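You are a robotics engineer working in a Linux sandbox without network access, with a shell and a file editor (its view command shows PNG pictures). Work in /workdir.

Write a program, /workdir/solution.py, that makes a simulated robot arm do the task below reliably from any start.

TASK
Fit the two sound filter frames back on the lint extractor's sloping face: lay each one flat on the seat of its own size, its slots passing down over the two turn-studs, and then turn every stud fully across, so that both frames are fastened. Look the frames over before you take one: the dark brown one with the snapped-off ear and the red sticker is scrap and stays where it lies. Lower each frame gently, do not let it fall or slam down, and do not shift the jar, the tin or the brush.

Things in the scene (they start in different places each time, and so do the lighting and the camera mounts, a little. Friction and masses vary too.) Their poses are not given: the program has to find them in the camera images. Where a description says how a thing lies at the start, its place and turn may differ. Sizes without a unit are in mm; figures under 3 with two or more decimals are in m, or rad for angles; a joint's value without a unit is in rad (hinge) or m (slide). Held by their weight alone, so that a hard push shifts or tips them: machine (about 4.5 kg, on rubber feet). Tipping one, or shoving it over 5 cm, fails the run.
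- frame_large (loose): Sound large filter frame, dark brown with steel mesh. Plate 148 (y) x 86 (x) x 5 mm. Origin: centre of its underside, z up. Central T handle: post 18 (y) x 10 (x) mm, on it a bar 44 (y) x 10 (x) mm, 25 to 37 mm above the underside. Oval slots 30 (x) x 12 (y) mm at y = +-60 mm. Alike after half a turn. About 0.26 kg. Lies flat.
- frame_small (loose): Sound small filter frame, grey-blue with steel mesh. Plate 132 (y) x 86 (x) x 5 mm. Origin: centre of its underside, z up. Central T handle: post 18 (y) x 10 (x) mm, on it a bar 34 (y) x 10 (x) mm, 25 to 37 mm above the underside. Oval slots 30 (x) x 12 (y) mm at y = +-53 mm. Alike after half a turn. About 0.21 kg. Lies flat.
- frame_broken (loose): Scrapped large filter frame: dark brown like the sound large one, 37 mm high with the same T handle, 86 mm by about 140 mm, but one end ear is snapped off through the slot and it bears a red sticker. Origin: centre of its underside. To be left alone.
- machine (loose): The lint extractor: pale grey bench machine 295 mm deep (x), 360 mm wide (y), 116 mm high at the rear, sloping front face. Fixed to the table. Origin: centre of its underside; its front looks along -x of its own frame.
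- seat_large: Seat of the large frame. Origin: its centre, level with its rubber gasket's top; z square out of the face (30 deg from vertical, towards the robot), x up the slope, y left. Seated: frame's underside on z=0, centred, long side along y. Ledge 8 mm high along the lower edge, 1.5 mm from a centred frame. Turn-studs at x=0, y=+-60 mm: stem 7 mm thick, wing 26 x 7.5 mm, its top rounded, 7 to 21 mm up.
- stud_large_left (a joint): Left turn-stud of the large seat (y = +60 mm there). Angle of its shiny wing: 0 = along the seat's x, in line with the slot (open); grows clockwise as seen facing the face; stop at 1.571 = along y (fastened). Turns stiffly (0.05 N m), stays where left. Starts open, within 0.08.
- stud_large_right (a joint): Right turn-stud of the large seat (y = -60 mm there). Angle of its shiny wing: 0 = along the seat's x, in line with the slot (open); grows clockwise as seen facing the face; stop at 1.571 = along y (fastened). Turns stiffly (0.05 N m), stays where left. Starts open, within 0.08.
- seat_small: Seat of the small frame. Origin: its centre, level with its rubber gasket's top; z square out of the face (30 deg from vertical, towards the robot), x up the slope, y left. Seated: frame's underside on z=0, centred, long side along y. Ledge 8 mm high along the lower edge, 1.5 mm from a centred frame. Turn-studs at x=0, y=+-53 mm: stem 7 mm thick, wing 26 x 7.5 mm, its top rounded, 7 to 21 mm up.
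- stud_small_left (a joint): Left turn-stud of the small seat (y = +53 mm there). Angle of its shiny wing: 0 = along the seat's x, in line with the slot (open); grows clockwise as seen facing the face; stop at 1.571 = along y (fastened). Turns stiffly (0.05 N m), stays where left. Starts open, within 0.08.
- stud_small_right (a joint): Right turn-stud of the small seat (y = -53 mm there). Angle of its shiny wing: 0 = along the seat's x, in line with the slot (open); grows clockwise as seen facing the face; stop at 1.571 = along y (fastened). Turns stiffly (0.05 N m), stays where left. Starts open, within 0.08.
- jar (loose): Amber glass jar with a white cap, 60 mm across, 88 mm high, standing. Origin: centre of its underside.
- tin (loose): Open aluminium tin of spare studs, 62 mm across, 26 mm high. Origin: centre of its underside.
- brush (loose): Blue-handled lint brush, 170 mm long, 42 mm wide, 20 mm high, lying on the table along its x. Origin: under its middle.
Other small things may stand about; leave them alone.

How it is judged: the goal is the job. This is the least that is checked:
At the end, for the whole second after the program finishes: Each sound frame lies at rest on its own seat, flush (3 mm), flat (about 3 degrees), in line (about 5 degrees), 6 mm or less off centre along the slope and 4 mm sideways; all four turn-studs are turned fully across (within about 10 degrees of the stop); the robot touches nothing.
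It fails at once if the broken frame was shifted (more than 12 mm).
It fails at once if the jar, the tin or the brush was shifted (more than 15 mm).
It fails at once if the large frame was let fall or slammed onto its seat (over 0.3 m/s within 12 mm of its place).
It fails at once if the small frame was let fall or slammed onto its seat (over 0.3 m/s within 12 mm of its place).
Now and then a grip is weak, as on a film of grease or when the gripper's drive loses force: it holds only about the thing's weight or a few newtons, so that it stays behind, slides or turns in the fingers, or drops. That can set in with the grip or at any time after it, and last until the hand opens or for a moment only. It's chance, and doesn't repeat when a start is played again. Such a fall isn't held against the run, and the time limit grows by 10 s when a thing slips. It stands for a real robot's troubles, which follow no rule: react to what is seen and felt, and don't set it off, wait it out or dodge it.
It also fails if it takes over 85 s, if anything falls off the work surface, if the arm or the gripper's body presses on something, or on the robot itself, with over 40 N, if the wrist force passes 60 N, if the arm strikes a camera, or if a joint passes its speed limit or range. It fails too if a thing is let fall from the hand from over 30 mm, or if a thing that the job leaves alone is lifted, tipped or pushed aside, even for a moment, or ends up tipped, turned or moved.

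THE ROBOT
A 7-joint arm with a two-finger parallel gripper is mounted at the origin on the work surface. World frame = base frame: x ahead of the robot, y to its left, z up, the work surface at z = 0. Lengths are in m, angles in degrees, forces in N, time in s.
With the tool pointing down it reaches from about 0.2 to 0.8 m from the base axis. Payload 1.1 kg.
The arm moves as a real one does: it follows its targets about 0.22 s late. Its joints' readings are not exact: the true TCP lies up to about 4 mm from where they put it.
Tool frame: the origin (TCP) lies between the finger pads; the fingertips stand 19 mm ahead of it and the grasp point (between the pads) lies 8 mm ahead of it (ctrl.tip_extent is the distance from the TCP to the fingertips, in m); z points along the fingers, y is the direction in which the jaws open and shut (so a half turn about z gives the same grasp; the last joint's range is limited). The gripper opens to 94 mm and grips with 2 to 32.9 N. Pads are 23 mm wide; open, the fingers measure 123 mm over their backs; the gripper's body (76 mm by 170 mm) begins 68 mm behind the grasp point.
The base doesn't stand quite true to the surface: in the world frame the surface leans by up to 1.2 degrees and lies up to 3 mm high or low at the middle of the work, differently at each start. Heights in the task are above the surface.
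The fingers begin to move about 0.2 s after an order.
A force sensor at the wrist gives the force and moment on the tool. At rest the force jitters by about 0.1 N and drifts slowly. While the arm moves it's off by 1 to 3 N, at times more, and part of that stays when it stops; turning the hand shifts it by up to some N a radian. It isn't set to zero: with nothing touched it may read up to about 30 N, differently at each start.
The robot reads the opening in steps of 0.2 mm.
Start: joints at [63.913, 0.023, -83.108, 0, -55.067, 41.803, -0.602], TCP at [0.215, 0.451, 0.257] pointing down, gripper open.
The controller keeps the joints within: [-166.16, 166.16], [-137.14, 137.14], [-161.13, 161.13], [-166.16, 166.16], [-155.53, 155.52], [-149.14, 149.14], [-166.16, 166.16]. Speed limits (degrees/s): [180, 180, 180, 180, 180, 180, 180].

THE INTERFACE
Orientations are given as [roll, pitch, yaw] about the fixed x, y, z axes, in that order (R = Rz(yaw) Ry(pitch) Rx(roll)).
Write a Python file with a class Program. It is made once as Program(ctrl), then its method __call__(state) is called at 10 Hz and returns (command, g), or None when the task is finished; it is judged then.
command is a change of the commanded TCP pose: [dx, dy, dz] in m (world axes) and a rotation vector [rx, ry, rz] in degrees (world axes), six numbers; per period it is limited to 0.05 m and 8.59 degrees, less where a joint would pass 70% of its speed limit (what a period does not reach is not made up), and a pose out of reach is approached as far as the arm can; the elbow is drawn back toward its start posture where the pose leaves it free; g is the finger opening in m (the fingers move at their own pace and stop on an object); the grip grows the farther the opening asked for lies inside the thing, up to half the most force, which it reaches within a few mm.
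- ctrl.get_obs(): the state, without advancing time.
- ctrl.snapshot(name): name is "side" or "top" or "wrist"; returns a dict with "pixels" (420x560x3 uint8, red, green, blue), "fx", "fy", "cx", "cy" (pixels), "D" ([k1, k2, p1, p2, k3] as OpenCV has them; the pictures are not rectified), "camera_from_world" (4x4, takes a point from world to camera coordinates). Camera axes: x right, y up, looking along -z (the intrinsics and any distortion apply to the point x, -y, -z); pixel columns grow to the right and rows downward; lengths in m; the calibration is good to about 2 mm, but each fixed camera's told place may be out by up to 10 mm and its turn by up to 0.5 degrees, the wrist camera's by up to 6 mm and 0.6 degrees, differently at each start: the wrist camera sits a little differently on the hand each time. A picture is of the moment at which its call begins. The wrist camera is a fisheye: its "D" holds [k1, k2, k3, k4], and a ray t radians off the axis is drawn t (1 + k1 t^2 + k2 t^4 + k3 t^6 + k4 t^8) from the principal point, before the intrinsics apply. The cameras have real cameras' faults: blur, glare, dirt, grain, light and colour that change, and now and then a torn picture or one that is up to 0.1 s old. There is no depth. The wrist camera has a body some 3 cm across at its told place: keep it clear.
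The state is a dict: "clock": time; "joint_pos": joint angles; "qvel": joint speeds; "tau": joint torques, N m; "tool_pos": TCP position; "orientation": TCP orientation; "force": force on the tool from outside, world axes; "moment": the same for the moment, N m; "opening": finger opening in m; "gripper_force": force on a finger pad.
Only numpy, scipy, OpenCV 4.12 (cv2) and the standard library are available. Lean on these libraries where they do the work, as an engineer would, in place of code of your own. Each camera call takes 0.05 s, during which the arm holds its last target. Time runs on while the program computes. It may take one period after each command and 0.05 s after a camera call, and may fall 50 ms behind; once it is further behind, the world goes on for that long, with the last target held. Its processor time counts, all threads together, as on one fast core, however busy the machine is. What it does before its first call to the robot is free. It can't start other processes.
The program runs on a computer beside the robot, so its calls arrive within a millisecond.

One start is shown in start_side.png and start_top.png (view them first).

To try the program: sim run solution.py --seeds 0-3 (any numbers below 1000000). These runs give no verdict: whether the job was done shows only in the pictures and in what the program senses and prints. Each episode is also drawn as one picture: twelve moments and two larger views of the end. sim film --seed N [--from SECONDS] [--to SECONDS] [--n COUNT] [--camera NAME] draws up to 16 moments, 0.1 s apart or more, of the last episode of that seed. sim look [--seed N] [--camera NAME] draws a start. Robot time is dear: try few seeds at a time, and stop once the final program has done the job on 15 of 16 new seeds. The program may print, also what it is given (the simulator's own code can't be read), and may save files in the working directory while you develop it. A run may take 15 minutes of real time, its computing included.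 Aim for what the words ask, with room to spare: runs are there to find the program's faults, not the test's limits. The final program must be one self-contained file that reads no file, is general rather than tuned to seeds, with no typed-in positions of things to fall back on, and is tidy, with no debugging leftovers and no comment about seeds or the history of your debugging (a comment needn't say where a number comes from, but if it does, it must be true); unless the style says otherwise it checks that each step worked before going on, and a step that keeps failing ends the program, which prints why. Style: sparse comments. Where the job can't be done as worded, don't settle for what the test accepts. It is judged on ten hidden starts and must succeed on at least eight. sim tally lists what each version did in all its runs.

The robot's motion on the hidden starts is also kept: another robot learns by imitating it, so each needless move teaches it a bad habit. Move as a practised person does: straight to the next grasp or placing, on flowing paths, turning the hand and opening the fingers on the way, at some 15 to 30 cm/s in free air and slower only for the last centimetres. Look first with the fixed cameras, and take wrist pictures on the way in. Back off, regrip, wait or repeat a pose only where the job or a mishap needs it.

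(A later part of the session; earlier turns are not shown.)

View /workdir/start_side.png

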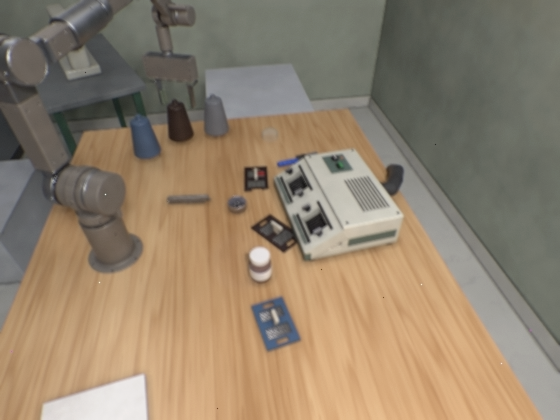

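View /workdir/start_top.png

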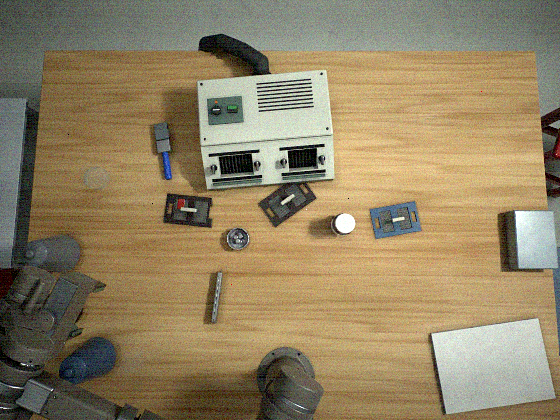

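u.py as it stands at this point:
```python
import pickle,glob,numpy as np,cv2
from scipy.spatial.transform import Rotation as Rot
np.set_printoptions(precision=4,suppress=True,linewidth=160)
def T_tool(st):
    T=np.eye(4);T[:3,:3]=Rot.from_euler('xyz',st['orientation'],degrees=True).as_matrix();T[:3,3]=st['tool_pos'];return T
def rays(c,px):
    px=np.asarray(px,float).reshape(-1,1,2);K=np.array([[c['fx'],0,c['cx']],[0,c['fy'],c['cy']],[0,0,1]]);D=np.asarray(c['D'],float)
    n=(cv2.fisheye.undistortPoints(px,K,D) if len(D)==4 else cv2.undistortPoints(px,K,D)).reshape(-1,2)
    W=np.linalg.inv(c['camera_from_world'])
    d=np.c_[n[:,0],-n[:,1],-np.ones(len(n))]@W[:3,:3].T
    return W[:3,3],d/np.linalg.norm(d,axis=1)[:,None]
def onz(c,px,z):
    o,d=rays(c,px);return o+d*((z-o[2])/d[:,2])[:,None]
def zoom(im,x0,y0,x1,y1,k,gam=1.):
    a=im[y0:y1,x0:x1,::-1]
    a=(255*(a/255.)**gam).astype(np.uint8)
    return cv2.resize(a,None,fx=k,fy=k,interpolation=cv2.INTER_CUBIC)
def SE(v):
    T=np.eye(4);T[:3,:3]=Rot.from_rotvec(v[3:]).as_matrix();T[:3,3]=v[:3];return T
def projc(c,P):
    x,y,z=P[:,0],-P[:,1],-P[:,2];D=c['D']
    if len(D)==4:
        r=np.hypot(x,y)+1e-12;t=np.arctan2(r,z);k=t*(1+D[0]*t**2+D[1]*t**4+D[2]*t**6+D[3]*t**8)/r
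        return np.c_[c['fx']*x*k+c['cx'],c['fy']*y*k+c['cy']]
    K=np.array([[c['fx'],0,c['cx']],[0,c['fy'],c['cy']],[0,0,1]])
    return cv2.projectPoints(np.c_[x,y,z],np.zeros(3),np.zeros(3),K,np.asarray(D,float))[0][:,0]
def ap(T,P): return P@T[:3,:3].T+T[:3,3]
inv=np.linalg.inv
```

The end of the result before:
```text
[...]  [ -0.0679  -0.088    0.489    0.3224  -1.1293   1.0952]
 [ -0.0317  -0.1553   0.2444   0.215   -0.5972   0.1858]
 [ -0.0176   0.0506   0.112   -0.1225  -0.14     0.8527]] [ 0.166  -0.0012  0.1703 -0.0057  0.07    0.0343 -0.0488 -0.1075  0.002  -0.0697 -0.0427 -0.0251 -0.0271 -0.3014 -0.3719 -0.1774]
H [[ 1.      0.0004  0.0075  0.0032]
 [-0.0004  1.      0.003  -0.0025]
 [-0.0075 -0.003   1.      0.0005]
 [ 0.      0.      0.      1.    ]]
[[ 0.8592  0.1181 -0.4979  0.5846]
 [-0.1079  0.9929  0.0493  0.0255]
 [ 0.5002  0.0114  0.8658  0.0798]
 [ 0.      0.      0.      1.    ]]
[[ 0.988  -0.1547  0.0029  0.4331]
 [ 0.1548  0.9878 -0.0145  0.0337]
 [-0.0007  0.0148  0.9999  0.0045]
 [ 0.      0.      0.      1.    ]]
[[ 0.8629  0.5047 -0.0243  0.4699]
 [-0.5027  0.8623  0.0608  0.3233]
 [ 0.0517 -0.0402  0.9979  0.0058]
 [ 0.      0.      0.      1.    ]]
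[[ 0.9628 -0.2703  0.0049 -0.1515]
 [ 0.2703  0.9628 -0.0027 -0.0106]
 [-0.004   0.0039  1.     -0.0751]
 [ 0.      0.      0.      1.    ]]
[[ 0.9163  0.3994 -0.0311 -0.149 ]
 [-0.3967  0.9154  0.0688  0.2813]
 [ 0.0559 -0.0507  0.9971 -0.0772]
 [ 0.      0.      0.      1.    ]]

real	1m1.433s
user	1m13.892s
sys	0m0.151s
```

```bash
cd /workdir; cat > h0.py <<'E'
from u import *
p,H=pickle.load(open('data/ba1.pkl','rb'))
d=pickle.load(open(glob.glob('data/s0_1_*')[0],'rb'));c=dict(d['wrist']);c['fx']*=1+p['f']/100;c['fy']*=1+p['f']/100;c['cx']+=p['cx'];c['cy']+=p['cy']
c['camera_from_world']=H@c['camera_from_world']@T_tool(d['st'])
print(inv(c['camera_from_world']))
f=lambda q:(np.array(q)-[0,650]+.5)/5-.5+[150,220]
for n,q,ax,v in [('Lin',(508,767),0,-.0115),('Lin',(508,767),2,.019),('Lj',(452,767),0,-.0115),('Lout',(418,761),0,-.0115),('Lout2',(228,1140),0,-.0115),('Lback',(460,945),0,-.0115),('Lbackout',(380,945),0,-.0115),('Lbackfar',(467,1107),0,.0115),('Lbackfarout',(390,1107),0,.0115),('fartip',(514,880),0,.0115),('groove',(490,845),2,.019),('Rin',(1097,762),0,-.0115),('Rj',(1152,756),0,-.0115),('Rout',(1180,755),0,-.0115),('Rout2',(1590,1130),0,-.0115),('carrier',(100,1143),0,-.02),('body',(600,1240),0,-.038)]:
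    o,r=rays(c,[f(q)]);print(n,(o+r[0]*(v-o[ax])/r[0,ax])*1e3)
# screws in all starts
S=[]
for fn in sorted(glob.glob('data/s0_*')):
    im=pickle.load(open(fn,'rb'))['wrist']['pixels'].mean(2).astype('f4')
    L=np.log(cv2.GaussianBlur(im,(0,0),5)+10)-np.log(cv2.GaussianBlur(im,(0,0),2)+10)
    base=np.array([[342,275],[398,274],[344,335],[401,333]])
    sc=sum(cv2.dilate(L,np.ones((5,5)))[y-25:y+25,x-35:x+25] for x,y in base);j,i=np.unravel_index(sc.argmax(),sc.shape)
    pts=[]
    for x,y in base+[i-35,j-25]:
        w=L[y-5:y+6,x-5:x+6];w=np.maximum(w-.7*w.max(),0);yy,xx=np.mgrid[y-5:y+6,x-5:x+6];pts.append([(w*xx).sum()/w.sum(),(w*yy).sum()/w.sum()])
    S.append(pts);print(fn,np.array(pts).ravel().round(1))
np.save('data/screws.npy',S)
E
python3 h0.py
```

```text
[[-0.0023 -0.9565 -0.2919 -0.0835]
 [-1.      0.0001  0.0076  0.0262]
 [-0.0072  0.2919 -0.9564 -0.1317]
 [ 0.      0.      0.      1.    ]]
Lin [-11.5     46.6019  14.6084]
Lin [-9.338  47.2156 19.    ]
Lj [-11.5     55.302   14.6325]
Lout [-11.5     61.0134  16.7507]
Lout2 [-11.5     62.4715 -59.1059]
Lback [-11.5     46.5791 -30.5696]
Lbackout [-11.5     55.6843 -30.5778]
Lbackfar [ 11.5     46.9964 -30.4454]
Lbackfarout [ 11.5     56.3086 -30.4993]
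fartip [11.5    47.0372 19.3876]
groove [ 4.7103 50.6867 19.    ]
Rin [-11.5    -46.0608  15.9948]
Rj [-11.5    -55.8755  18.0418]
Rout [-11.5    -60.6106  18.3382]
Rout2 [-11.5    -60.6053 -61.649 ]
carrier [-20.      68.0978 -68.2882]
body [-38.      28.1321 -92.057 ]
data/s0_0_1470.pkl [317.9 271.  374.2 270.7 319.2 330.7 376.6 329.6]
data/s0_10_6047.pkl [317.  267.7 369.9 267.6 318.2 323.5 372.1 322.5]
data/s0_11_6178.pkl [336.5 262.7 396.5 262.6 338.3 326.9 399.4 325.1]
data/s0_12_6175.pkl [332.7 273.  386.3 273.2 333.7 329.6 388.3 328.6]
data/s0_13_6182.pkl [344.8 269.7 403.5 269.5 346.  332.2 405.5 330.5]
data/s0_14_6798.pkl [339.1 273.  395.2 272.5 340.6 332.6 397.6 330.7]
data/s0_15_6986.pkl [330.  278.2 388.3 278.  331.  340.1 390.5 338.8]
data/s0_16_6983.pkl [316.8 264.2 376.9 263.4 317.9 327.  379.7 326.3]
data/s0_17_6990.pkl [332.3 258.7 393.4 258.5 333.4 323.1 395.9 322.6]
data/s0_18_7621.pkl [339.4 282.8 398.1 281.7 340.2 343.3 399.6 342. ]
data/s0_19_7794.pkl [335.7 263.7 394.1 263.3 337.7 325.7 397.1 324.2]
data/s0_1_1469.pkl [341.3 275.3 397.8 274.4 343.2 335.6 400.2 333.1]
data/s0_20_7791.pkl [322.5 270.  378.4 269.7 323.  328.9 380.1 328.1]
data/s0_21_7798.pkl [332.9 259.3 391.3 259.1 334.3 321.1 393.9 319.7]
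data/s0_2_4512.pkl [336.9 264.9 395.1 264.3 338.6 327.  397.9 325. ]
data/s0_3_4511.pkl [328.4 250.  380.9 249.5 330.3 305.6 384.2 304. ]
data/s0_4_4508.pkl [336.8 245.8 391.5 245.3 337.4 305.4 393.9 303.5]
data/s0_5_4507.pkl [333.  274.9 387.3 274.8 333.9 332.8 389.1 331.6]
data/s0_6_5364.pkl [343.7 270.1 403.4 269.2 345.6 333.5 406.4 330.7]
data/s0_7_5367.pkl [326.  263.5 383.8 262.9 327.7 324.6 386.7 323.2]
data/s0_8_5370.pkl [324.7 269.7 381.6 269.5 325.5 330.1 383.6 329.6]
data/s0_9_5373.pkl [341.8 267.4 399.4 267.1 343.1 328.6 401.3 327.1]
```

```bash
cd /workdir; cat > h1.py <<'E'
from u import *
from scipy.optimize import least_squares
p,H0=pickle.load(open('data/ba1.pkl','rb'))
F=sorted(glob.glob('data/s0_*'));D=[pickle.load(open(f,'rb')) for f in F];S=np.load('data/screws.npy');i0=[i for i,f in enumerate(F) if 's0_1_' in f][0]
C=D[0]['wrist']['camera_from_world']@T_tool(D[0]['st']);c=D[0]['wrist']
def seg(a,b,N,n):
    a,b,N=map(np.array,(a,b,N));return np.array([[(a+(b-a)*u)/1e3,N,(b-a)/np.linalg.norm(b-a)] for u in np.linspace(0,1,n)],float)
E=[((11.5,47,-26),(11.5,47,14),(0,-1,0),10),((11.5,48.5,-30.5),(11.5,54,-30.5),(0,0,-1),5),((-11.5,61.2,10),(-11.5,62.2,-50),(0,1,0),10),((-11.5,48.5,14.8),(-11.5,53.5,14.8),(0,0,1),5),((-11.5,-48,16),(-11.5,-53.5,16),(0,0,1),4),((-11.5,-61,12),(-11.5,-61,-50),(0,-1,0),10)]
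m=np.concatenate([seg(*e) for e in E]);eid=np.concatenate([[k]*e[3] for k,e in enumerate(E)])
def match(T,img,r):
    P=m[:,0];uv=projc(c,ap(T,P));t=projc(c,ap(T,P+1e-4*m[:,2]))-uv;n=np.c_[t[:,1],-t[:,0]];n/=np.linalg.norm(n,axis=1)[:,None]
    n*=np.sign(np.sum(n*(projc(c,ap(T,P+1e-4*m[:,1]))-uv),1))[:,None]
    s=np.arange(-r-1,r+1.01,.25);q=(uv[:,None]+s[None,:,None]*n[:,None]).astype('f4')
    pr=cv2.remap(img,q[...,0],q[...,1],cv2.INTER_CUBIC);g=pr[:,4:]-pr[:,:-4];s=s[2:-2]
    k=np.clip(np.argmax(g*np.exp(-.5*(s/r)**2),1),1,len(s)-2);i=np.arange(len(k));a,b,d=g[i,k-1],g[i,k],g[i,k+1]
    off=s[k]+.25*np.clip(.5*(a-d)/np.minimum(a-2*b+d,-1e-6),-1,1)
    return uv+n*off[:,None],n,b>6
cc=dict(c);cc['camera_from_world']=H0@C;o,r=rays(cc,S[i0]);X0=o+r*.05
def res(v,obs):
    X=v[:12].reshape(4,3);off=v[12:18];w=v[18:].reshape(-1,6);R=[]
    for i in range(len(D)):
        T=SE(w[i])@C;R.append((projc(c,ap(T,X))-S[i]).ravel()/.4)
        if obs:
            q,n,ok=obs[i];e=np.sum((projc(c,ap(T,m[:,0]+m[:,1]*off[eid,None]))-q)*n,1)*ok/.4;R.append(e*np.sqrt(np.log1p(e*e+1e-12)/(e*e+1e-12)))
        R.append(w[i]/np.repeat([.003,.004],3))
    R.append((w[i0]-np.r_[H0[:3,3],Rot.from_matrix(H0[:3,:3]).as_rotvec()])/np.repeat([.0002,.001],3));R.append(off/.001)
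    return np.concatenate(R)
v=np.r_[X0.ravel(),np.zeros(6+6*len(D))];obs=None
for r in (4,3,2,None):
    s=least_squares(res,v,args=(obs,),x_scale='jac',max_nfev=15);v=s.x;w=v[18:].reshape(-1,6);print(s.cost/len(s.fun),v[:18]*1e3)
    if r:obs=[match(SE(w[i])@C,cv2.GaussianBlur(d['wrist']['pixels'][...,0].astype('f4'),(0,0),.6),r) for i,d in enumerate(D)]
print((w*1e3).round(1),w.mean(0)*1e3,w.std(0)*1e3)
for i,d in enumerate(D):
    q,n,ok=obs[i];e=np.sum((projc(c,ap(SE(w[i])@C,m[:,0]+m[:,1]*v[12:18][eid,None]))-q)*n,1);print(np.array([np.median(e[eid==k]) for k in range(6)]).round(2),(projc(c,ap(SE(w[i])@C,v[:12].reshape(4,3)))-S[i]).std().round(2))
np.save('data/H.npy',w)
cc['camera_from_world']=H0@C;o,r=rays(cc,[[319,255],[417,254],[322,385],[420,380]]);X=v[:12].reshape(4,3);nn=np.linalg.svd(X-X.mean(0))[2][2];print(nn,(o+r*((X.mean(0)-o)@nn/(r@nn))[:,None])*1e3)
E
python3 h1.py
```

```text
0.1001701850256693 [ -67.2924   17.6851 -108.3923  -67.4443   10.3026 -108.6355  -60.0065   17.5607 -111.0722  -60.4176   10.1322 -111.4781    0.        0.        0.
   -0.       -0.       -0.    ]
0.29871699891878845 [-52.1421   9.989  -86.6781 -52.0387  -4.6223 -86.5236 -38.1635   9.762  -91.8823 -38.4065  -4.8945 -92.1567  -0.5116  -0.2465   0.4709   1.43     0.443
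   0.092 ]
0.21737114977089408 [-49.0626   8.4283 -82.178  -49.2384  -7.3709 -82.4399 -33.6268   8.1539 -87.8376 -34.3259  -7.704  -88.5235  -0.5252  -0.1935   0.5317   1.385    0.3686
   0.1243]
0.18965106637897575 [-48.9936   8.3859 -82.0731 -49.1912  -7.4227 -82.3695 -33.5225   8.1096 -87.7389 -34.2514  -7.7619 -88.4525  -0.5107  -0.1929   0.5272   1.3701   0.3
   0.108 ]
[[ -4.   -1.1  -0.1  -4.4  -0.3   3.2]
 [ -3.2  -1.4  -4.1  -3.    3.5   4. ]
 [  0.7   2.2   3.9  -3.7   5.9  -2.3]
 [  0.9  -2.7  -3.6  -3.8  -8.4  -5. ]
 [  2.7  -0.4   2.6   4.1  -4.9  -2.6]
 [  2.3  -1.7   0.3  -0.8   4.3  -1. ]
 [ -1.   -2.4   1.9  -3.1  -3.5  -4.8]
 [ -4.3   2.2   3.1 -10.5   5.3  -2.8]
 [ -1.1   3.4   4.5  -0.6  -4.   -6.1]
 [  1.7  -3.4   2.7  -0.8   3.2  -2.9]
 [  0.7   1.7   1.9  -8.4  -0.1   0.1]
 [  3.2  -2.3   0.4  -3.2   7.2   0.9]
 [ -2.3  -1.3  -0.3   6.1   1.4  -7.9]
 [ -0.3   2.4   1.7  -0.1  -4.1   0.6]
 [  1.1   1.4   2.3  -5.9   4.6   1.2]
 [  0.2   3.8  -4.7  -4.1   0.6   6.2]
 [  1.6   5.5  -1.2   0.9  -1.8  -3. ]
 [  0.8  -2.8  -2.1  -2.6  -2.5  -4.9]
 [  2.5   0.4   3.7  -6.9   4.2   4.1]
 [ -2.    1.4   1.   -6.6  -2.6   5.3]
 [ -2.2  -0.5   0.5  -2.7  -4.1  -7.1]
 [  2.2  -0.2   1.6   4.9  -3.2   1.2]] [ 0.0033  0.1905  0.7291 -2.5133  0.0251 -1.0705] [2.1706 2.3797 2.5069 4.022  4.1559 3.9753]
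[-0.03 -0.19 -0.06 -0.08  0.05 -0.2 ] 0.14
[ 0.05 -0.02  0.05  0.11 -0.17  0.09] 0.17
[0.19 0.86 0.05 0.27 0.09 0.07] 0.16
[-0.11  0.06  0.04 -0.12  0.34  0.09] 0.14
[-0.15 -0.04 -0.01 -0.17 -0.16  0.24] 0.13
[ 0.17 -0.04  0.03 -0.09  0.06 -0.04] 0.12
[-0.05  0.6   0.07  0.08  0.12  0.17] 0.15
[ 0.25 -0.01  0.09  0.04  0.16  0.04] 0.28
[ 0.02  0.    0.03 -0.15  0.74 -0.01] 0.16
[-0.06 -0.11 -0.13 -0.07 -0.    0.08] 0.37
[-0.08  0.21 -0.1   0.25  0.16 -0.37] 0.12
[ 0.2  -0.22  0.24  0.   -0.45  0.29] 0.25
[ 0.08  0.68  0.01  0.01  0.09 -0.04] 0.12
[-0.   -0.05  0.06 -0.12 -0.05  0.  ] 0.08
[ 0.01 -0.17 -0.02 -0.09  0.05  0.13] 0.13
[ 0.03  0.11  0.03  0.43 -1.81 -0.06] 0.1
[-0.    0.38  0.04  0.21 -1.77  0.1 ] 0.38
[-0.12 -0.04 -0.09 -0.24 -0.12  0.45] 0.14
[ 0.12 -0.04  0.08  0.08 -0.04 -0.03] 0.21
[ 0.11 -0.11  0.13 -0.01  0.    0.16] 0.08
[-0.1   0.04 -0.02 -0.08  0.09 -0.1 ] 0.17
[-0.12 -0.03 -0.06 -0.01 -0.15  0.44] 0.18
[ 0.3592 -0.0403  0.9324] [[-54.2717  14.6058 -79.6174]
 [-54.8692 -12.9397 -80.5773]
 [-20.6937  13.923  -92.5827]
 [-21.5501 -13.9949 -93.4589]]
```

```bash
cd /workdir; cat > part_vision.py <<'E'
"""Fit the two sound filter frames on the lint extractor and fasten the four turn-studs."""
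from collections import deque, namedtuple

import cv2
import numpy as np
from numpy.linalg import inv, norm
from scipy.spatial.transform import Rotation

cv2.setNumThreads(1)
MM, DEG = 1e-3, np.pi / 180


class Failure(Exception):
    pass


def pose(p=(0, 0, 0), rotvec=(0, 0, 0)):
    T = np.eye(4)
    T[:3, :3] = cv2.Rodrigues(np.array(rotvec, float))[0]
    T[:3, 3] = p
    return T


def spin(angle):
    return pose(rotvec=(0, 0, angle))


def apply(T, points):
    return points @ T[:3, :3].T + T[:3, 3]


def difference(A, B):
    """Shift and rotation vector that take pose B to pose A."""
    return np.r_[A[:3, 3] - B[:3, 3], Rotation.from_matrix(A[:3, :3] @ B[:3, :3].T).as_rotvec()]


def moved(T, change):
    out = pose(T[:3, 3] + change[:3], change[3:])
    out[:3, :3] = out[:3, :3] @ T[:3, :3]
    return out


def sigmas(mm, degrees):
    return np.r_[np.ones(3) * mm * MM, np.ones(3) * degrees * DEG]


def tool_pose(state):
    return pose(state["tool_pos"], Rotation.from_euler("xyz", state["orientation"], degrees=True).as_rotvec())


# Edge models, given in mm. Each sample holds a point, the direction towards the
# brighter side, the tangent, and the offset to the foot of the wall below the edge.

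def edge(a, b, bright, count, wall=0.0):
    a, b = np.array(a, float), np.array(b, float)
    return np.array([[(a + (b - a) * u) * MM, bright, (b - a) / norm(b - a), (0, 0, -wall * MM)]
                     for u in (np.arange(count) + 1) / (count + 1)])


def rectangle(x0, x1, y0, y1, z, counts, wall=0.0, hole=False):
    s = -1 if hole else 1
    return np.concatenate([edge((x0, y0, z), (x1, y0, z), (0, -s, 0), counts[0], wall),
                           edge((x0, y1, z), (x1, y1, z), (0, s, 0), counts[0], wall),
                           edge((x0, y0, z), (x0, y1, z), (-s, 0, 0), counts[1], wall),
                           edge((x1, y0, z), (x1, y1, z), (s, 0, 0), counts[1], wall)])


def disc(centre, radius, tilt=0.0):
    a = np.arange(8) * np.pi / 4
    R = pose(rotvec=(0, tilt, 0))[:3, :3]
    out, along = np.c_[np.cos(a), np.sin(a), 0 * a] @ R.T, np.c_[-np.sin(a), np.cos(a), 0 * a] @ R.T
    return np.stack([(np.array(centre) + radius * out) * MM, out, along, 0 * out], axis=1)


Size = namedtuple("Size", "half_length stud_y window_y half_bar seat_y")
SIZES = {"large": Size(74, 60, 48, 22, 92), "small": Size(66, 53, 41, 17, -94)}
FACE = pose(rotvec=(0, -30 * DEG, 0))
SEAT_HEIGHT, WING_TOP, HANDLE_TOP = 74.5 * MM, 21 * MM, 37 * MM


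def frame_edges(size):
    parts = [rectangle(-43, 43, -size.half_length, size.half_length, 5, (12, 18), wall=5)]
    for s in (-1, 1):
        parts.append(rectangle(-15, 15, s * size.stud_y - 6, s * size.stud_y + 6, 5, (5, 2), wall=5, hole=True))
        parts.append(rectangle(-30, 30, *sorted((s * 10, s * size.window_y)), 5, (5, 4), wall=3, hole=True))
    return np.concatenate(parts)


def machine_edges():
    """Level frame whose origin lies on the centre line, between the two seat origins."""
    gaskets = [rectangle(x - 4.1, x + 4.1, s.seat_y - s.half_length + 4, s.seat_y + s.half_length - 4, 0, (3, 10), 1.2)
               for s in SIZES.values() for x in (-37, 37)]
    vents = [rectangle(x - 2.3, x + 2.3, -135.1, 15, 42, (1, 4)) for x in 136.4 + 11 * np.arange(8)]
    panel = rectangle(109.4, 184, 57.6, 152.2, 43, (8, 8), wall=1.4)
    screws = [disc((x, y, 42.2), 3.8) for x in (71.5, 226.5) for y in (-165, 165)]
    return np.concatenate([np.concatenate(gaskets) @ FACE[:3, :3].T, *vents, panel, *screws])


def hand_edges(opening):
    """Fingers and the screws of the camera bracket, in the tool frame."""
    y = opening / MM / 2
    screws = [disc((x, s * 7.9, z), 1.25, 20 * DEG) for x, z in ((-49.1, -82.25), (-33.9, -88.1)) for s in (-1, 1)]
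    return np.concatenate([edge((11.5, y, -29), (11.5, y, 17), (0, -1, 0), 10),
                           edge((11.5, y, -30.3), (11.5, y + 8, -30.3), (0, 0, -1), 4),
                           edge((-11.5, y + 14.3, 15), (-11.5, y + 15.3, -55), (0, 1, 0), 10),
                           edge((-11.5, y, 16.2), (-11.5, y + 8, 16.2), (0, 0, 1), 4),
                           edge((-11.5, -y - 14.4, -15), (-11.5, -y - 14.4, -55), (0, -1, 0), 8), *screws])


FRAME_EDGES = {name: frame_edges(size) for name, size in SIZES.items()}
MACHINE_EDGES = machine_edges()
LID_OUTLINE = rectangle(56.5, 241.5, -180, 180, 42, (25, 40), hole=True)
GREY, RED, NOT_WOOD = (0.3, 0.4, 0.3), (1.0, 0.0, 0.0), (0.0, 0.0, 1.0)
WOOD = (1.5, 0.0, -0.6)


class Shot:
    """One picture with its lens, and the arm's pose and speed when it was taken."""

    def __init__(self, data, tool, twist):
        self.pixels = data["pixels"].astype(np.float32)
        self.focal, self.centre = np.array([data["fx"], data["fy"]]), np.array([data["cx"], data["cy"]])
        self.D = np.array(data["D"], float)
        self.on_wrist = len(self.D) == 4
        self.told = inv(data["camera_from_world"])
        self.tool, self.twist = tool, twist

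    def project(self, camera, points):
        q = apply(inv(camera), points) * (1, -1, -1)
        q[:, 2] = np.maximum(q[:, 2], 1e-3)
        K = np.array([[self.focal[0], 0, self.centre[0]], [0, self.focal[1], self.centre[1]], [0, 0, 1]])
        if self.on_wrist:
            return cv2.fisheye.distortPoints((q[:, :2] / q[:, 2:])[None], K, self.D)[0]
        if self.D.any():
            return cv2.projectPoints(q, np.zeros(3), np.zeros(3), K, self.D)[0][:, 0]
        return q[:, :2] / q[:, 2:] * self.focal + self.centre

    def channel(self, mix):
        return self.pixels @ np.float32(mix)


def sample(image, uv):
    return cv2.remap(image, uv.astype(np.float32), None, cv2.INTER_LINEAR, borderMode=cv2.BORDER_REPLICATE)


def edge_field(image, blur):
    """Gradient, saturating at unit length for clear edges."""
    image = cv2.GaussianBlur(image, (0, 0), blur)
    gx, gy = cv2.Sobel(image, -1, 1, 0, scale=1 / 8), cv2.Sobel(image, -1, 0, 1, scale=1 / 8)
    length = cv2.magnitude(gx, gy) + 6
    return gx / length, gy / length


def hidden(eye, points, boxes):
    mask = np.zeros(len(points), bool)
    for T, low, high in boxes:
        start, end = apply(inv(T), eye), apply(inv(T), points)
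        a, b = [(np.array(c) * MM - start) / (end - start + 1e-12) for c in (low, high)]
        enter, leave = np.minimum(a, b).max(1), np.maximum(a, b).min(1)
        mask |= (enter < leave) & (enter < 1) & (leave > 0)
    return mask


Fit = namedtuple("Fit", "share count surprise poses cov")


class Belief:
    """Kalman filter over the poses of the things and the errors of the cameras and the arm."""

    BLOCKS = ("mount", "arm", "top", "table", "machine", "large", "small")
    AT = {name: slice(6 * i, 6 * i + 6) for i, name in enumerate(BLOCKS)}
    N = 6 * len(BLOCKS)
    PICTURE_SIGMAS = (0.035, 0.3, 0.002)  # per picture: age (s), bloom (px), zoom

    def __init__(self, top, wrist):
        self.T = {name: np.eye(4) for name in self.BLOCKS}
        self.T.update(mount=inv(wrist.tool) @ wrist.told, top=top.told, table=pose((0.5, 0, 0)))
        self.P = np.diag(np.concatenate([sigmas(3, 0.25), sigmas(2, 0.2), sigmas(6, 0.3),
                                         sigmas((0.1, 0.1, 2), (0.6, 0.6, 0.01)), np.ones(18)]) ** 2)
        self.held, self.known = None, set()
        self.last_tool = wrist.tool

    def reset(self, name, T, sigma, resting_on=None):
        A, at = np.eye(self.N), self.AT[name]
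        A[at] = 0
        if resting_on:
            link = np.eye(6)
            link[:3, 3:] = np.cross(np.eye(3), T[:3, 3] - self.T[resting_on][:3, 3]).T
            A[at, self.AT[resting_on]] = link
        self.P = A @ self.P @ A.T
        self.T[name] = T
        self.known.add(name)
        self.loosen(name, sigma)

    def loosen(self, name, sigma):
        self.P[self.AT[name], self.AT[name]] += np.diag(sigma ** 2)

    def spread(self, name):
        return np.sqrt(np.diag(self.P)[self.AT[name]])

    def follow(self, tool):
        """The arm's error changes slowly with its posture."""
        step = difference(tool, self.last_tool)
        way = norm(step[:3]) + 0.03 * norm(step[3:])
        self.loosen("arm", sigmas(1.8, 0.18) * np.sqrt(way))
        self.last_tool = tool

    def true_tool(self, told):
        return moved(told, difference(self.T["arm"], np.eye(4)))

    def told_tool(self, true):
        return moved(true, difference(np.eye(4), self.T["arm"]))

    def camera(self, shot):
        return self.true_tool(shot.tool) @ self.T["mount"] if shot.on_wrist else self.T["top"]

    def world(self, name, told):
        return self.true_tool(told) @ self.T[name] if name == self.held else self.T[name]

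    def seat(self, name):
        return self.T["machine"] @ FACE @ pose((0, SIZES[name].seat_y * MM, 0))

    def blockers(self, shot, name, opening):
        tool, y = self.true_tool(shot.tool), opening / MM / 2 + 18
        boxes = [(tool, (-15, -y, -70), (15, y, 22)), (tool, (-24, -y - 25, -150), (40, y + 25, -60)),
                 (tool, (-41, -95, -150), (41, 95, -86)), (tool, (-56.5, -16, -100), (-15, 16, -78))]
        for other in self.known & set(SIZES):
            T, size = self.world(other, shot.tool), SIZES[other]
            boxes += [(T, (-7, -size.half_bar - 2, 24), (7, size.half_bar + 2, 38)), (T, (-7, -9, 6), (7, 9, 25))]
            if other != name:
                boxes.append((T, (-47, -size.half_length - 4, 0), (47, size.half_length + 4, 6)))
        return boxes

    def linearise(self, shot, name, edges, change):
        """Image points, edge normals and their Jacobian for the state moved by `change`."""
        poses = {key: moved(self.T[key], change[self.AT[key]]) for key in self.BLOCKS}
        age, bloom, zoom = change[self.N:]
        tool = moved(moved(shot.tool, difference(poses["arm"], np.eye(4))), -age * shot.twist)
        camera = tool @ poses["mount"] if shot.on_wrist else poses["top"]
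        in_hand = name in ("hand", self.held)
        T = tool @ poses.get(name, np.eye(4)) if in_hand else poses[name]
        X, bright, along, wall = np.moveaxis(edges @ T[:3, :3].T, 1, 0)
        X = X + T[:3, 3]
        X += wall * (np.sum((camera[:3, 3] - X) * bright, 1) > 0)[:, None]
        uv = shot.project(camera, np.concatenate([X, *(X + 1e-5 * e for e in np.eye(3))])).reshape(4, -1, 2)
        uv, G = uv[0], np.moveaxis(uv[1:] - uv[0], 0, 2) / 1e-5
        normal = np.einsum("nij,nj->ni", G, along)[:, ::-1] * (1, -1)
        normal *= (np.sign(np.einsum("ni,nij,nj->n", normal, G, bright)) / (norm(normal, axis=1) + 1e-9))[:, None]

        def lever(origin, R=np.eye(3)):
            return np.concatenate([G @ R, np.cross((X - origin[:3, 3])[:, None], G) @ R], axis=2)

        J = np.zeros((len(X), 2, self.N + 3))
        if name != "hand":
            J[..., self.AT[name]] = lever(T, tool[:3, :3]) if in_hand else lever(T)
        if not shot.on_wrist:
            J[..., self.AT["top"]] = -lever(camera)
        else:
            J[..., self.AT["mount"]] = -lever(camera, tool[:3, :3])
            if not in_hand:
                J[..., self.AT["arm"]] = -lever(tool)
                J[..., -3] = lever(tool) @ shot.twist
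        J[..., -2], J[..., -1] = -normal, uv - shot.centre
        return poses, X, uv + zoom * (uv - shot.centre) - bloom * normal, normal, J

    def fit(self, shot, name, opening):
        """Match the model's edges in the picture; the filter itself is left as it is."""
        edges, mix = ((hand_edges(opening), RED) if name == "hand" else
                      (MACHINE_EDGES, GREY) if name == "machine" else (FRAME_EDGES[name], WOOD))
        L = np.diag(np.r_[np.zeros(self.N), self.PICTURE_SIGMAS])
        L[:self.N, :self.N] = np.linalg.cholesky(self.P + 1e-14 * np.eye(self.N))
        z = np.zeros(len(L))
        _, X, uv, normal, J = self.linearise(shot, name, edges, z)
        seen = np.all((uv > 8) & (uv < np.array(shot.pixels.shape[1::-1]) - 8), axis=1)
        if name != "hand":
            seen &= ~hidden(self.camera(shot)[:3, 3], X, self.blockers(shot, name, opening))
        if seen.sum() < 25:
            return Fit(0.0, 0, 0.0, None, None)
        edges, image = edges[seen], shot.channel(mix)
        z = self.coarse_search(edge_field(image, 1.0), uv[seen], normal[seen], J[seen] @ L)
        image = cv2.GaussianBlur(image, (0, 0), 0.7)
        noise = 0.35 * np.sqrt(len(edges) / 12)  # neighbouring samples share their errors
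        for reach in (3.5, 2.5, 1.5, 1.5):
            poses, _, uv, normal, J = self.linearise(shot, name, edges, L @ z)
            offset, clear = self.nearest_edges(image, uv, normal, reach)
            A = np.einsum("ni,nij->nj", normal, J) @ L
            target = offset + A @ z
            for _ in range(4):
                weight = clear / (1 + ((target - A @ z) / (0.35 * reach)) ** 2) ** 2 / noise ** 2
                information = np.eye(len(z)) + (A.T * weight) @ A
                z = np.linalg.solve(information, A.T @ (weight * target))
        good = clear & (abs(target - A @ z) < 0.8)
        change = L @ z
        poses = {key: moved(self.T[key], change[self.AT[key]]) for key in self.BLOCKS}
        cov = (L @ inv(information) @ L.T)[:self.N, :self.N]
        return Fit(good.mean(), good.sum(), z @ z, poses, (cov + cov.T) / 2)

    @staticmethod
    def coarse_search(field, uv, normal, A):
        """Grid search along the two directions in which the image is least certain."""
        A = A.reshape(-1, A.shape[2])
        modes = np.linalg.eigh(A.T @ A)[1][:, -2:]
        shifts = (A @ modes).T
        steps = np.clip(np.ceil(3.5 * np.sqrt(2 * np.mean(shifts ** 2, 1)) / 1.2), 1, 35).astype(int)
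        grid = np.stack(np.meshgrid(*[np.linspace(-3.5, 3.5, 2 * n + 1) for n in steps]), -1).reshape(-1, 2)
        spots = uv + (grid @ shifts).reshape(len(grid), -1, 2)
        score = (sample(field[0], spots) * normal[:, 0] + sample(field[1], spots) * normal[:, 1]).mean(1)
        return modes @ grid[np.argmax(score - 0.004 * np.sum(grid ** 2, 1))]

    @staticmethod
    def nearest_edges(image, uv, normal, reach):
        s = np.arange(-reach - 1, reach + 1.01, 0.5)
        profile = sample(image, uv[:, None] + s[:, None] * normal[:, None])
        slope, s = profile[:, 2:] - profile[:, :-2], s[1:-1]
        k = 1 + np.argmax((slope * np.exp(-0.5 * (s / reach) ** 2))[:, 1:-1], axis=1)
        a, b, c = (slope[np.arange(len(k)), k + i] for i in (-1, 0, 1))
        offset = s[k] + 0.5 * np.clip(0.5 * (a - c) / np.minimum(a - 2 * b + c, -1e-6), -1, 1)
        return offset, (b > 4) & (abs(offset) < reach)

    def observe(self, shot, name, opening):
        fit = self.fit(shot, name, opening)
        if fit.share < 0.55 or fit.count < 20 or fit.surprise > 40:
            return False
        self.T, self.P = fit.poses, fit.cov
        return True


def search_plane(shot, camera, plane, extent, edges, mix, angles, count):
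    """Best places (score, pose) for a model lying on a plane, by matching edge directions."""
    cell = 3 * MM
    x, y = np.meshgrid(np.arange(*extent[0], cell), np.arange(*extent[1], cell))
    level = np.median(edges[:, 0, 2])
    grid = np.c_[x.ravel(), y.ravel(), np.full(x.size, level)]
    uv = shot.project(camera, apply(plane, grid)).reshape(*x.shape, 2)
    field = edge_field(sample(shot.channel(mix), uv), 0.9)
    view = apply(inv(plane), camera[:3, 3]) - grid.mean(0)
    half = int(norm(edges[:, 0], axis=1).max() / cell) + 8
    best, best_angle = np.full(x.shape, -1, np.float32), np.zeros(x.shape)
    for angle in angles:
        points, bright = np.moveaxis(edges[:, :2] @ spin(angle)[:3, :3].T, 1, 0)
        points = points - view * ((points[:, 2:] - level) / view[2])
        col, row = (np.round(points[:, :2] / cell).astype(int) + half).T
        score = np.zeros_like(best)
        for axis in (0, 1):
            kernel = np.zeros((2 * half + 1, 2 * half + 1), np.float32)
            np.add.at(kernel, (row, col), bright[:, axis] / len(edges))
            score += cv2.filter2D(field[axis], -1, kernel, borderType=cv2.BORDER_CONSTANT)
        best_angle[score > best] = angle
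        best = np.maximum(best, score)
    found = []
    for _ in range(count):
        at = np.unravel_index(best.argmax(), best.shape)
        found.append((float(best[at]), plane @ pose((x[at], y[at], 0), (0, 0, best_angle[at]))))
        best[np.hypot(x - x[at], y - y[at]) < 0.07] = -1
    return found


def colours(shot, camera, T):
    """How red the reddest patch of a frame's mesh is, and how blue its rim."""
    def patch(xs, ys):
        points = np.array([(x, y, 5) for x in xs for y in ys]) * MM
        uv = shot.project(camera, apply(T, points)).reshape(len(xs), len(ys), 2)
        return np.moveaxis(sample(shot.pixels, uv), 2, 0)

    r, g, b = patch(np.arange(-30, 31, 3), np.arange(-48, 49, 3))
    red = cv2.blur((r - 2 * g + b) / (r + g + b + 30), (4, 4))
    r, g, b = patch((-37, 37), np.arange(-55, 56, 5))
    return float(red.max() - np.median(red)), float(np.median((b - r) / (b + r + 20)))


BENCH = ((0.15, 0.80), (-0.60, 0.60))
ON_TABLE = sigmas((3, 3, 0.5), (0.15, 0.15, 2.5))


def survey(belief, top):
    """Find the machine and tell the three frames apart in the top picture."""
    camera = belief.camera(top)
    (_, machine), = search_plane(top, camera, pose((0, 0, SEAT_HEIGHT)), ((0.35, 1.05), (-0.5, 0.5)),
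                                 np.concatenate([MACHINE_EDGES, LID_OUTLINE]), NOT_WOOD,
                                 np.arange(-24, 25, 2) * DEG, 1)
    belief.reset("machine", machine, sigmas((4, 4, 0.7), (0.1, 0.1, 1.5)), "table")
    if not belief.observe(top, "machine", 0.0):
        return "the machine was not found"
    spots = [(score, name, T) for name in SIZES for score, T in
             search_plane(top, camera, np.eye(4), BENCH, FRAME_EDGES[name], WOOD, np.arange(-90, 90, 6) * DEG, 5)
             if not under_machine(belief, T)]
    frames = []
    for score, name, T in sorted(spots, key=lambda spot: -spot[0]):
        if len(frames) < 3 and all(norm(T[:3, 3] - other[:3, 3]) > 0.08 for other in frames):
            frames.append(T)
    if len(frames) < 3:
        return "three frames were not found"
    red, blue = np.array([colours(top, camera, T) for T in frames]).T
    broken = np.argmax(red)
    large, small = [i for i in np.argsort(blue) if i != broken]
    if red[broken] < 1.5 * max(red[large], red[small]):
        return "the scrap frame could not be told from the sound ones"
    for name, i in (("large", large), ("small", small)):
        own = [T for _, size, T in spots if size == name and norm(T[:3, 3] - frames[i][:3, 3]) < 0.02]
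        belief.reset(name, own[0] if own else frames[i], ON_TABLE, "table")
        if not belief.observe(top, name, 0.0):
            return f"the {name} frame was not seen clearly"
    return None


def under_machine(belief, T):
    x, y, _ = apply(inv(belief.T["machine"]), T[:3, 3])
    return x > -60 * MM and abs(y) < 200 * MM
E
cat > t_survey.py <<'E'
from u import *
import sys,time
import part_vision as V
of=V.Belief.fit
def fit(s,*a):
    t=time.process_time();f=of(s,*a);print(f' {a[1][:3]} {f.share:.2f}/{f.count}/{f.surprise:.0f}',end='');return f
V.Belief.fit=fit
oc=V.colours
def col(*a):
    r=oc(*a);print(' (%.2f %.2f)'%r,end='');return r
V.colours=col
def draw(b,sh,names):
    im=cv2.resize(sh.pixels[...,::-1].astype('u1'),None,fx=2,fy=2,interpolation=cv2.INTER_CUBIC)
    for n in names:
        e=V.MACHINE_EDGES if n=='machine' else V.hand_edges(.094) if n=='hand' else V.FRAME_EDGES[n]
        for u in b.linearise(sh,n,e,np.zeros(b.N+3))[2]: cv2.circle(im,tuple(np.round(u*2+.5).astype(int).clip(-9999,9999).tolist()),1,dict(machine=(0,0,255),large=(0,255,0),small=(0,255,255),hand=(255,0,255))[n],-1)
    return im
if __name__=='__main__':
  I=[];Hs=np.load('data/H.npy')
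  for i,f in enumerate(sorted(glob.glob('data/s0_*'))):
    d=pickle.load(open(f,'rb'));tool=V.tool_pose(d['st']);top,wr=[V.Shot(d[n],tool,np.zeros(6)) for n in('top','wrist')]
    b=V.Belief(top,wr);t=time.process_time();print(i,end='');b.observe(wr,'hand',.094)
    print(((inv(b.T['mount'])[:3,3]-(SE(Hs[i])@inv(wr.told)@tool)[:3,3])*1e3).round(1),end='')
    r=V.survey(b,top);print(' ',r,round(time.process_time()-t,2))
    I.append(draw(b,top,b.known)[80:580,200:900])
  cv2.imwrite('m1.png',np.vstack([np.hstack(I[i:i+3]) for i in range(0,9,3)]))
E
OMP_NUM_THREADS=1 python3 t_survey.py
```

View /workdir/m1.png

```text
0 han 0.85/58/3[-0.3  0.2  0.4] mac 1.00/248/1 (0.03 0.32) (0.08 -0.03) (0.41 -0.04) lar 0.96/117/0 sma 1.00/122/1  None 0.92
1 han 0.94/64/5[-0.2  0.2  0.8] mac 1.00/247/0 (0.03 0.27) (0.10 -0.08) (0.41 -0.07) lar 0.98/120/0 sma 0.99/121/1  None 0.96
2 han 0.90/61/5[-0.3  0.4  0.2] mac 1.00/248/0 (0.04 0.19) (0.09 -0.09) (0.39 -0.10) lar 0.97/118/1 sma 1.00/122/1  None 0.99
3 han 0.65/44/3[-0.9  0.7  0.7] mac 0.99/246/0 (0.02 0.16) (0.02 -0.03) (0.13 -0.03) lar 0.95/114/1 sma 1.00/122/1  None 0.89
4 han 0.81/55/3[-0.5 -0.   0. ] mac 1.00/248/0 (0.06 0.26) (0.42 -0.08) (0.03 -0.02) lar 0.87/104/2 sma 0.99/119/1  None 0.88
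5 han 0.88/60/1[-0.3  0.2  0.6] mac 1.00/248/0 (0.03 0.28) (0.12 -0.06) (0.42 -0.05) lar 0.89/107/2 sma 0.99/119/2  None 0.87
6 han 0.90/61/2[-0.5  0.3  0. ] mac 1.00/248/0 (0.05 0.18) (0.15 -0.13) (0.48 -0.10) lar 0.96/115/0 sma 0.99/121/1  None 0.87
7 han 0.41/28/7[ 5.3 -0.6 -3.4] mac 1.00/248/0 (0.02 0.25) (0.06 -0.07) (0.25 -0.05) lar 0.99/121/1 sma 0.99/119/1  None 0.87
8 han 0.47/32/3[ 0.7 -3.2 -4.6] mac 1.00/248/0 (0.03 0.25) (0.07 -0.08) (0.47 -0.07) lar 0.96/117/1 sma 1.00/120/1  None 0.92
9 han 0.76/52/3[-0.4  0.2  0.7] mac 1.00/247/0 (0.02 0.25) (0.06 -0.09) (0.37 -0.07) lar 0.98/118/1 sma 0.98/118/1  None 0.92
10 han 0.88/60/2[-0.4  0.3 -0.2] mac 1.00/248/1 (0.03 0.35) (0.08 0.02) (0.40 0.01) lar 0.97/118/1 sma 0.99/119/1  None 0.9
11 han 0.81/55/3[-0.1  0.4  0.8] mac 1.00/248/1 (0.02 0.24) (0.02 -0.07) (0.39 -0.05) lar 0.95/116/2 sma 0.99/121/1  None 0.86
12 han 0.79/54/2[-0.6 -0.3  0.9] mac 1.00/248/0 (0.13 -0.15) (0.06 0.13) (0.41 -0.09) lar 0.97/118/1 sma 0.98/120/1  None 0.89
13 han 0.79/54/1[-0.5  0.1  0.1] mac 1.00/248/1 (0.02 0.22) (0.09 -0.14) (0.38 -0.10) lar 0.98/118/2 sma 0.97/117/1  None 0.88
14 han 0.82/56/2[-0.3  0.1  0.3] mac 1.00/248/1 (0.04 0.28) (0.07 -0.08) (0.33 -0.15) lar 0.98/118/1 sma 0.99/119/0  None 0.88
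15 han 0.81/55/5[-0.3  0.2  0.5] mac 1.00/248/1 (0.02 0.27) (0.09 -0.17) (0.47 -0.12) lar 1.00/122/0 sma 1.00/120/1  None 0.96
16 han 0.82/56/4[-0.5  0.1 -0.2] mac 1.00/248/0 (0.02 0.25) (0.04 0.03) (0.39 0.03) lar 0.98/118/0 sma 1.00/122/1  None 0.93
17 han 0.84/57/2[-0.4  0.3  0.1] mac 1.00/247/1 (0.15 0.34) (0.20 -0.17) (0.28 -0.08)  the scrap frame could not be told from the sound ones 0.89
18 han 0.79/54/4[-0.2  0.1  0.6] mac 1.00/248/0 (0.07 0.25) (0.13 -0.15) (0.52 -0.16) lar 0.98/119/0 sma 0.99/121/1  None 0.91
19 han 0.85/58/3[-0.5  0.2 -0.1] mac 1.00/248/0 (0.02 0.25) (0.10 -0.12) (0.45 -0.12) lar 0.98/120/0 sma 1.00/120/1  None 1.04
20 han 0.84/57/1[-0.5  0.3  0.1] mac 1.00/248/0 (0.11 0.24) (0.17 -0.21) (0.69 -0.22) lar 0.99/121/1 sma 1.00/122/1  None 0.91
21 han 0.87/59/2[-0.4 -0.1  0.4] mac 1.00/248/0 (0.07 0.23) (0.07 -0.04) (0.29 -0.09) lar 0.92/110/1 sma 0.99/119/1  None 0.93
```

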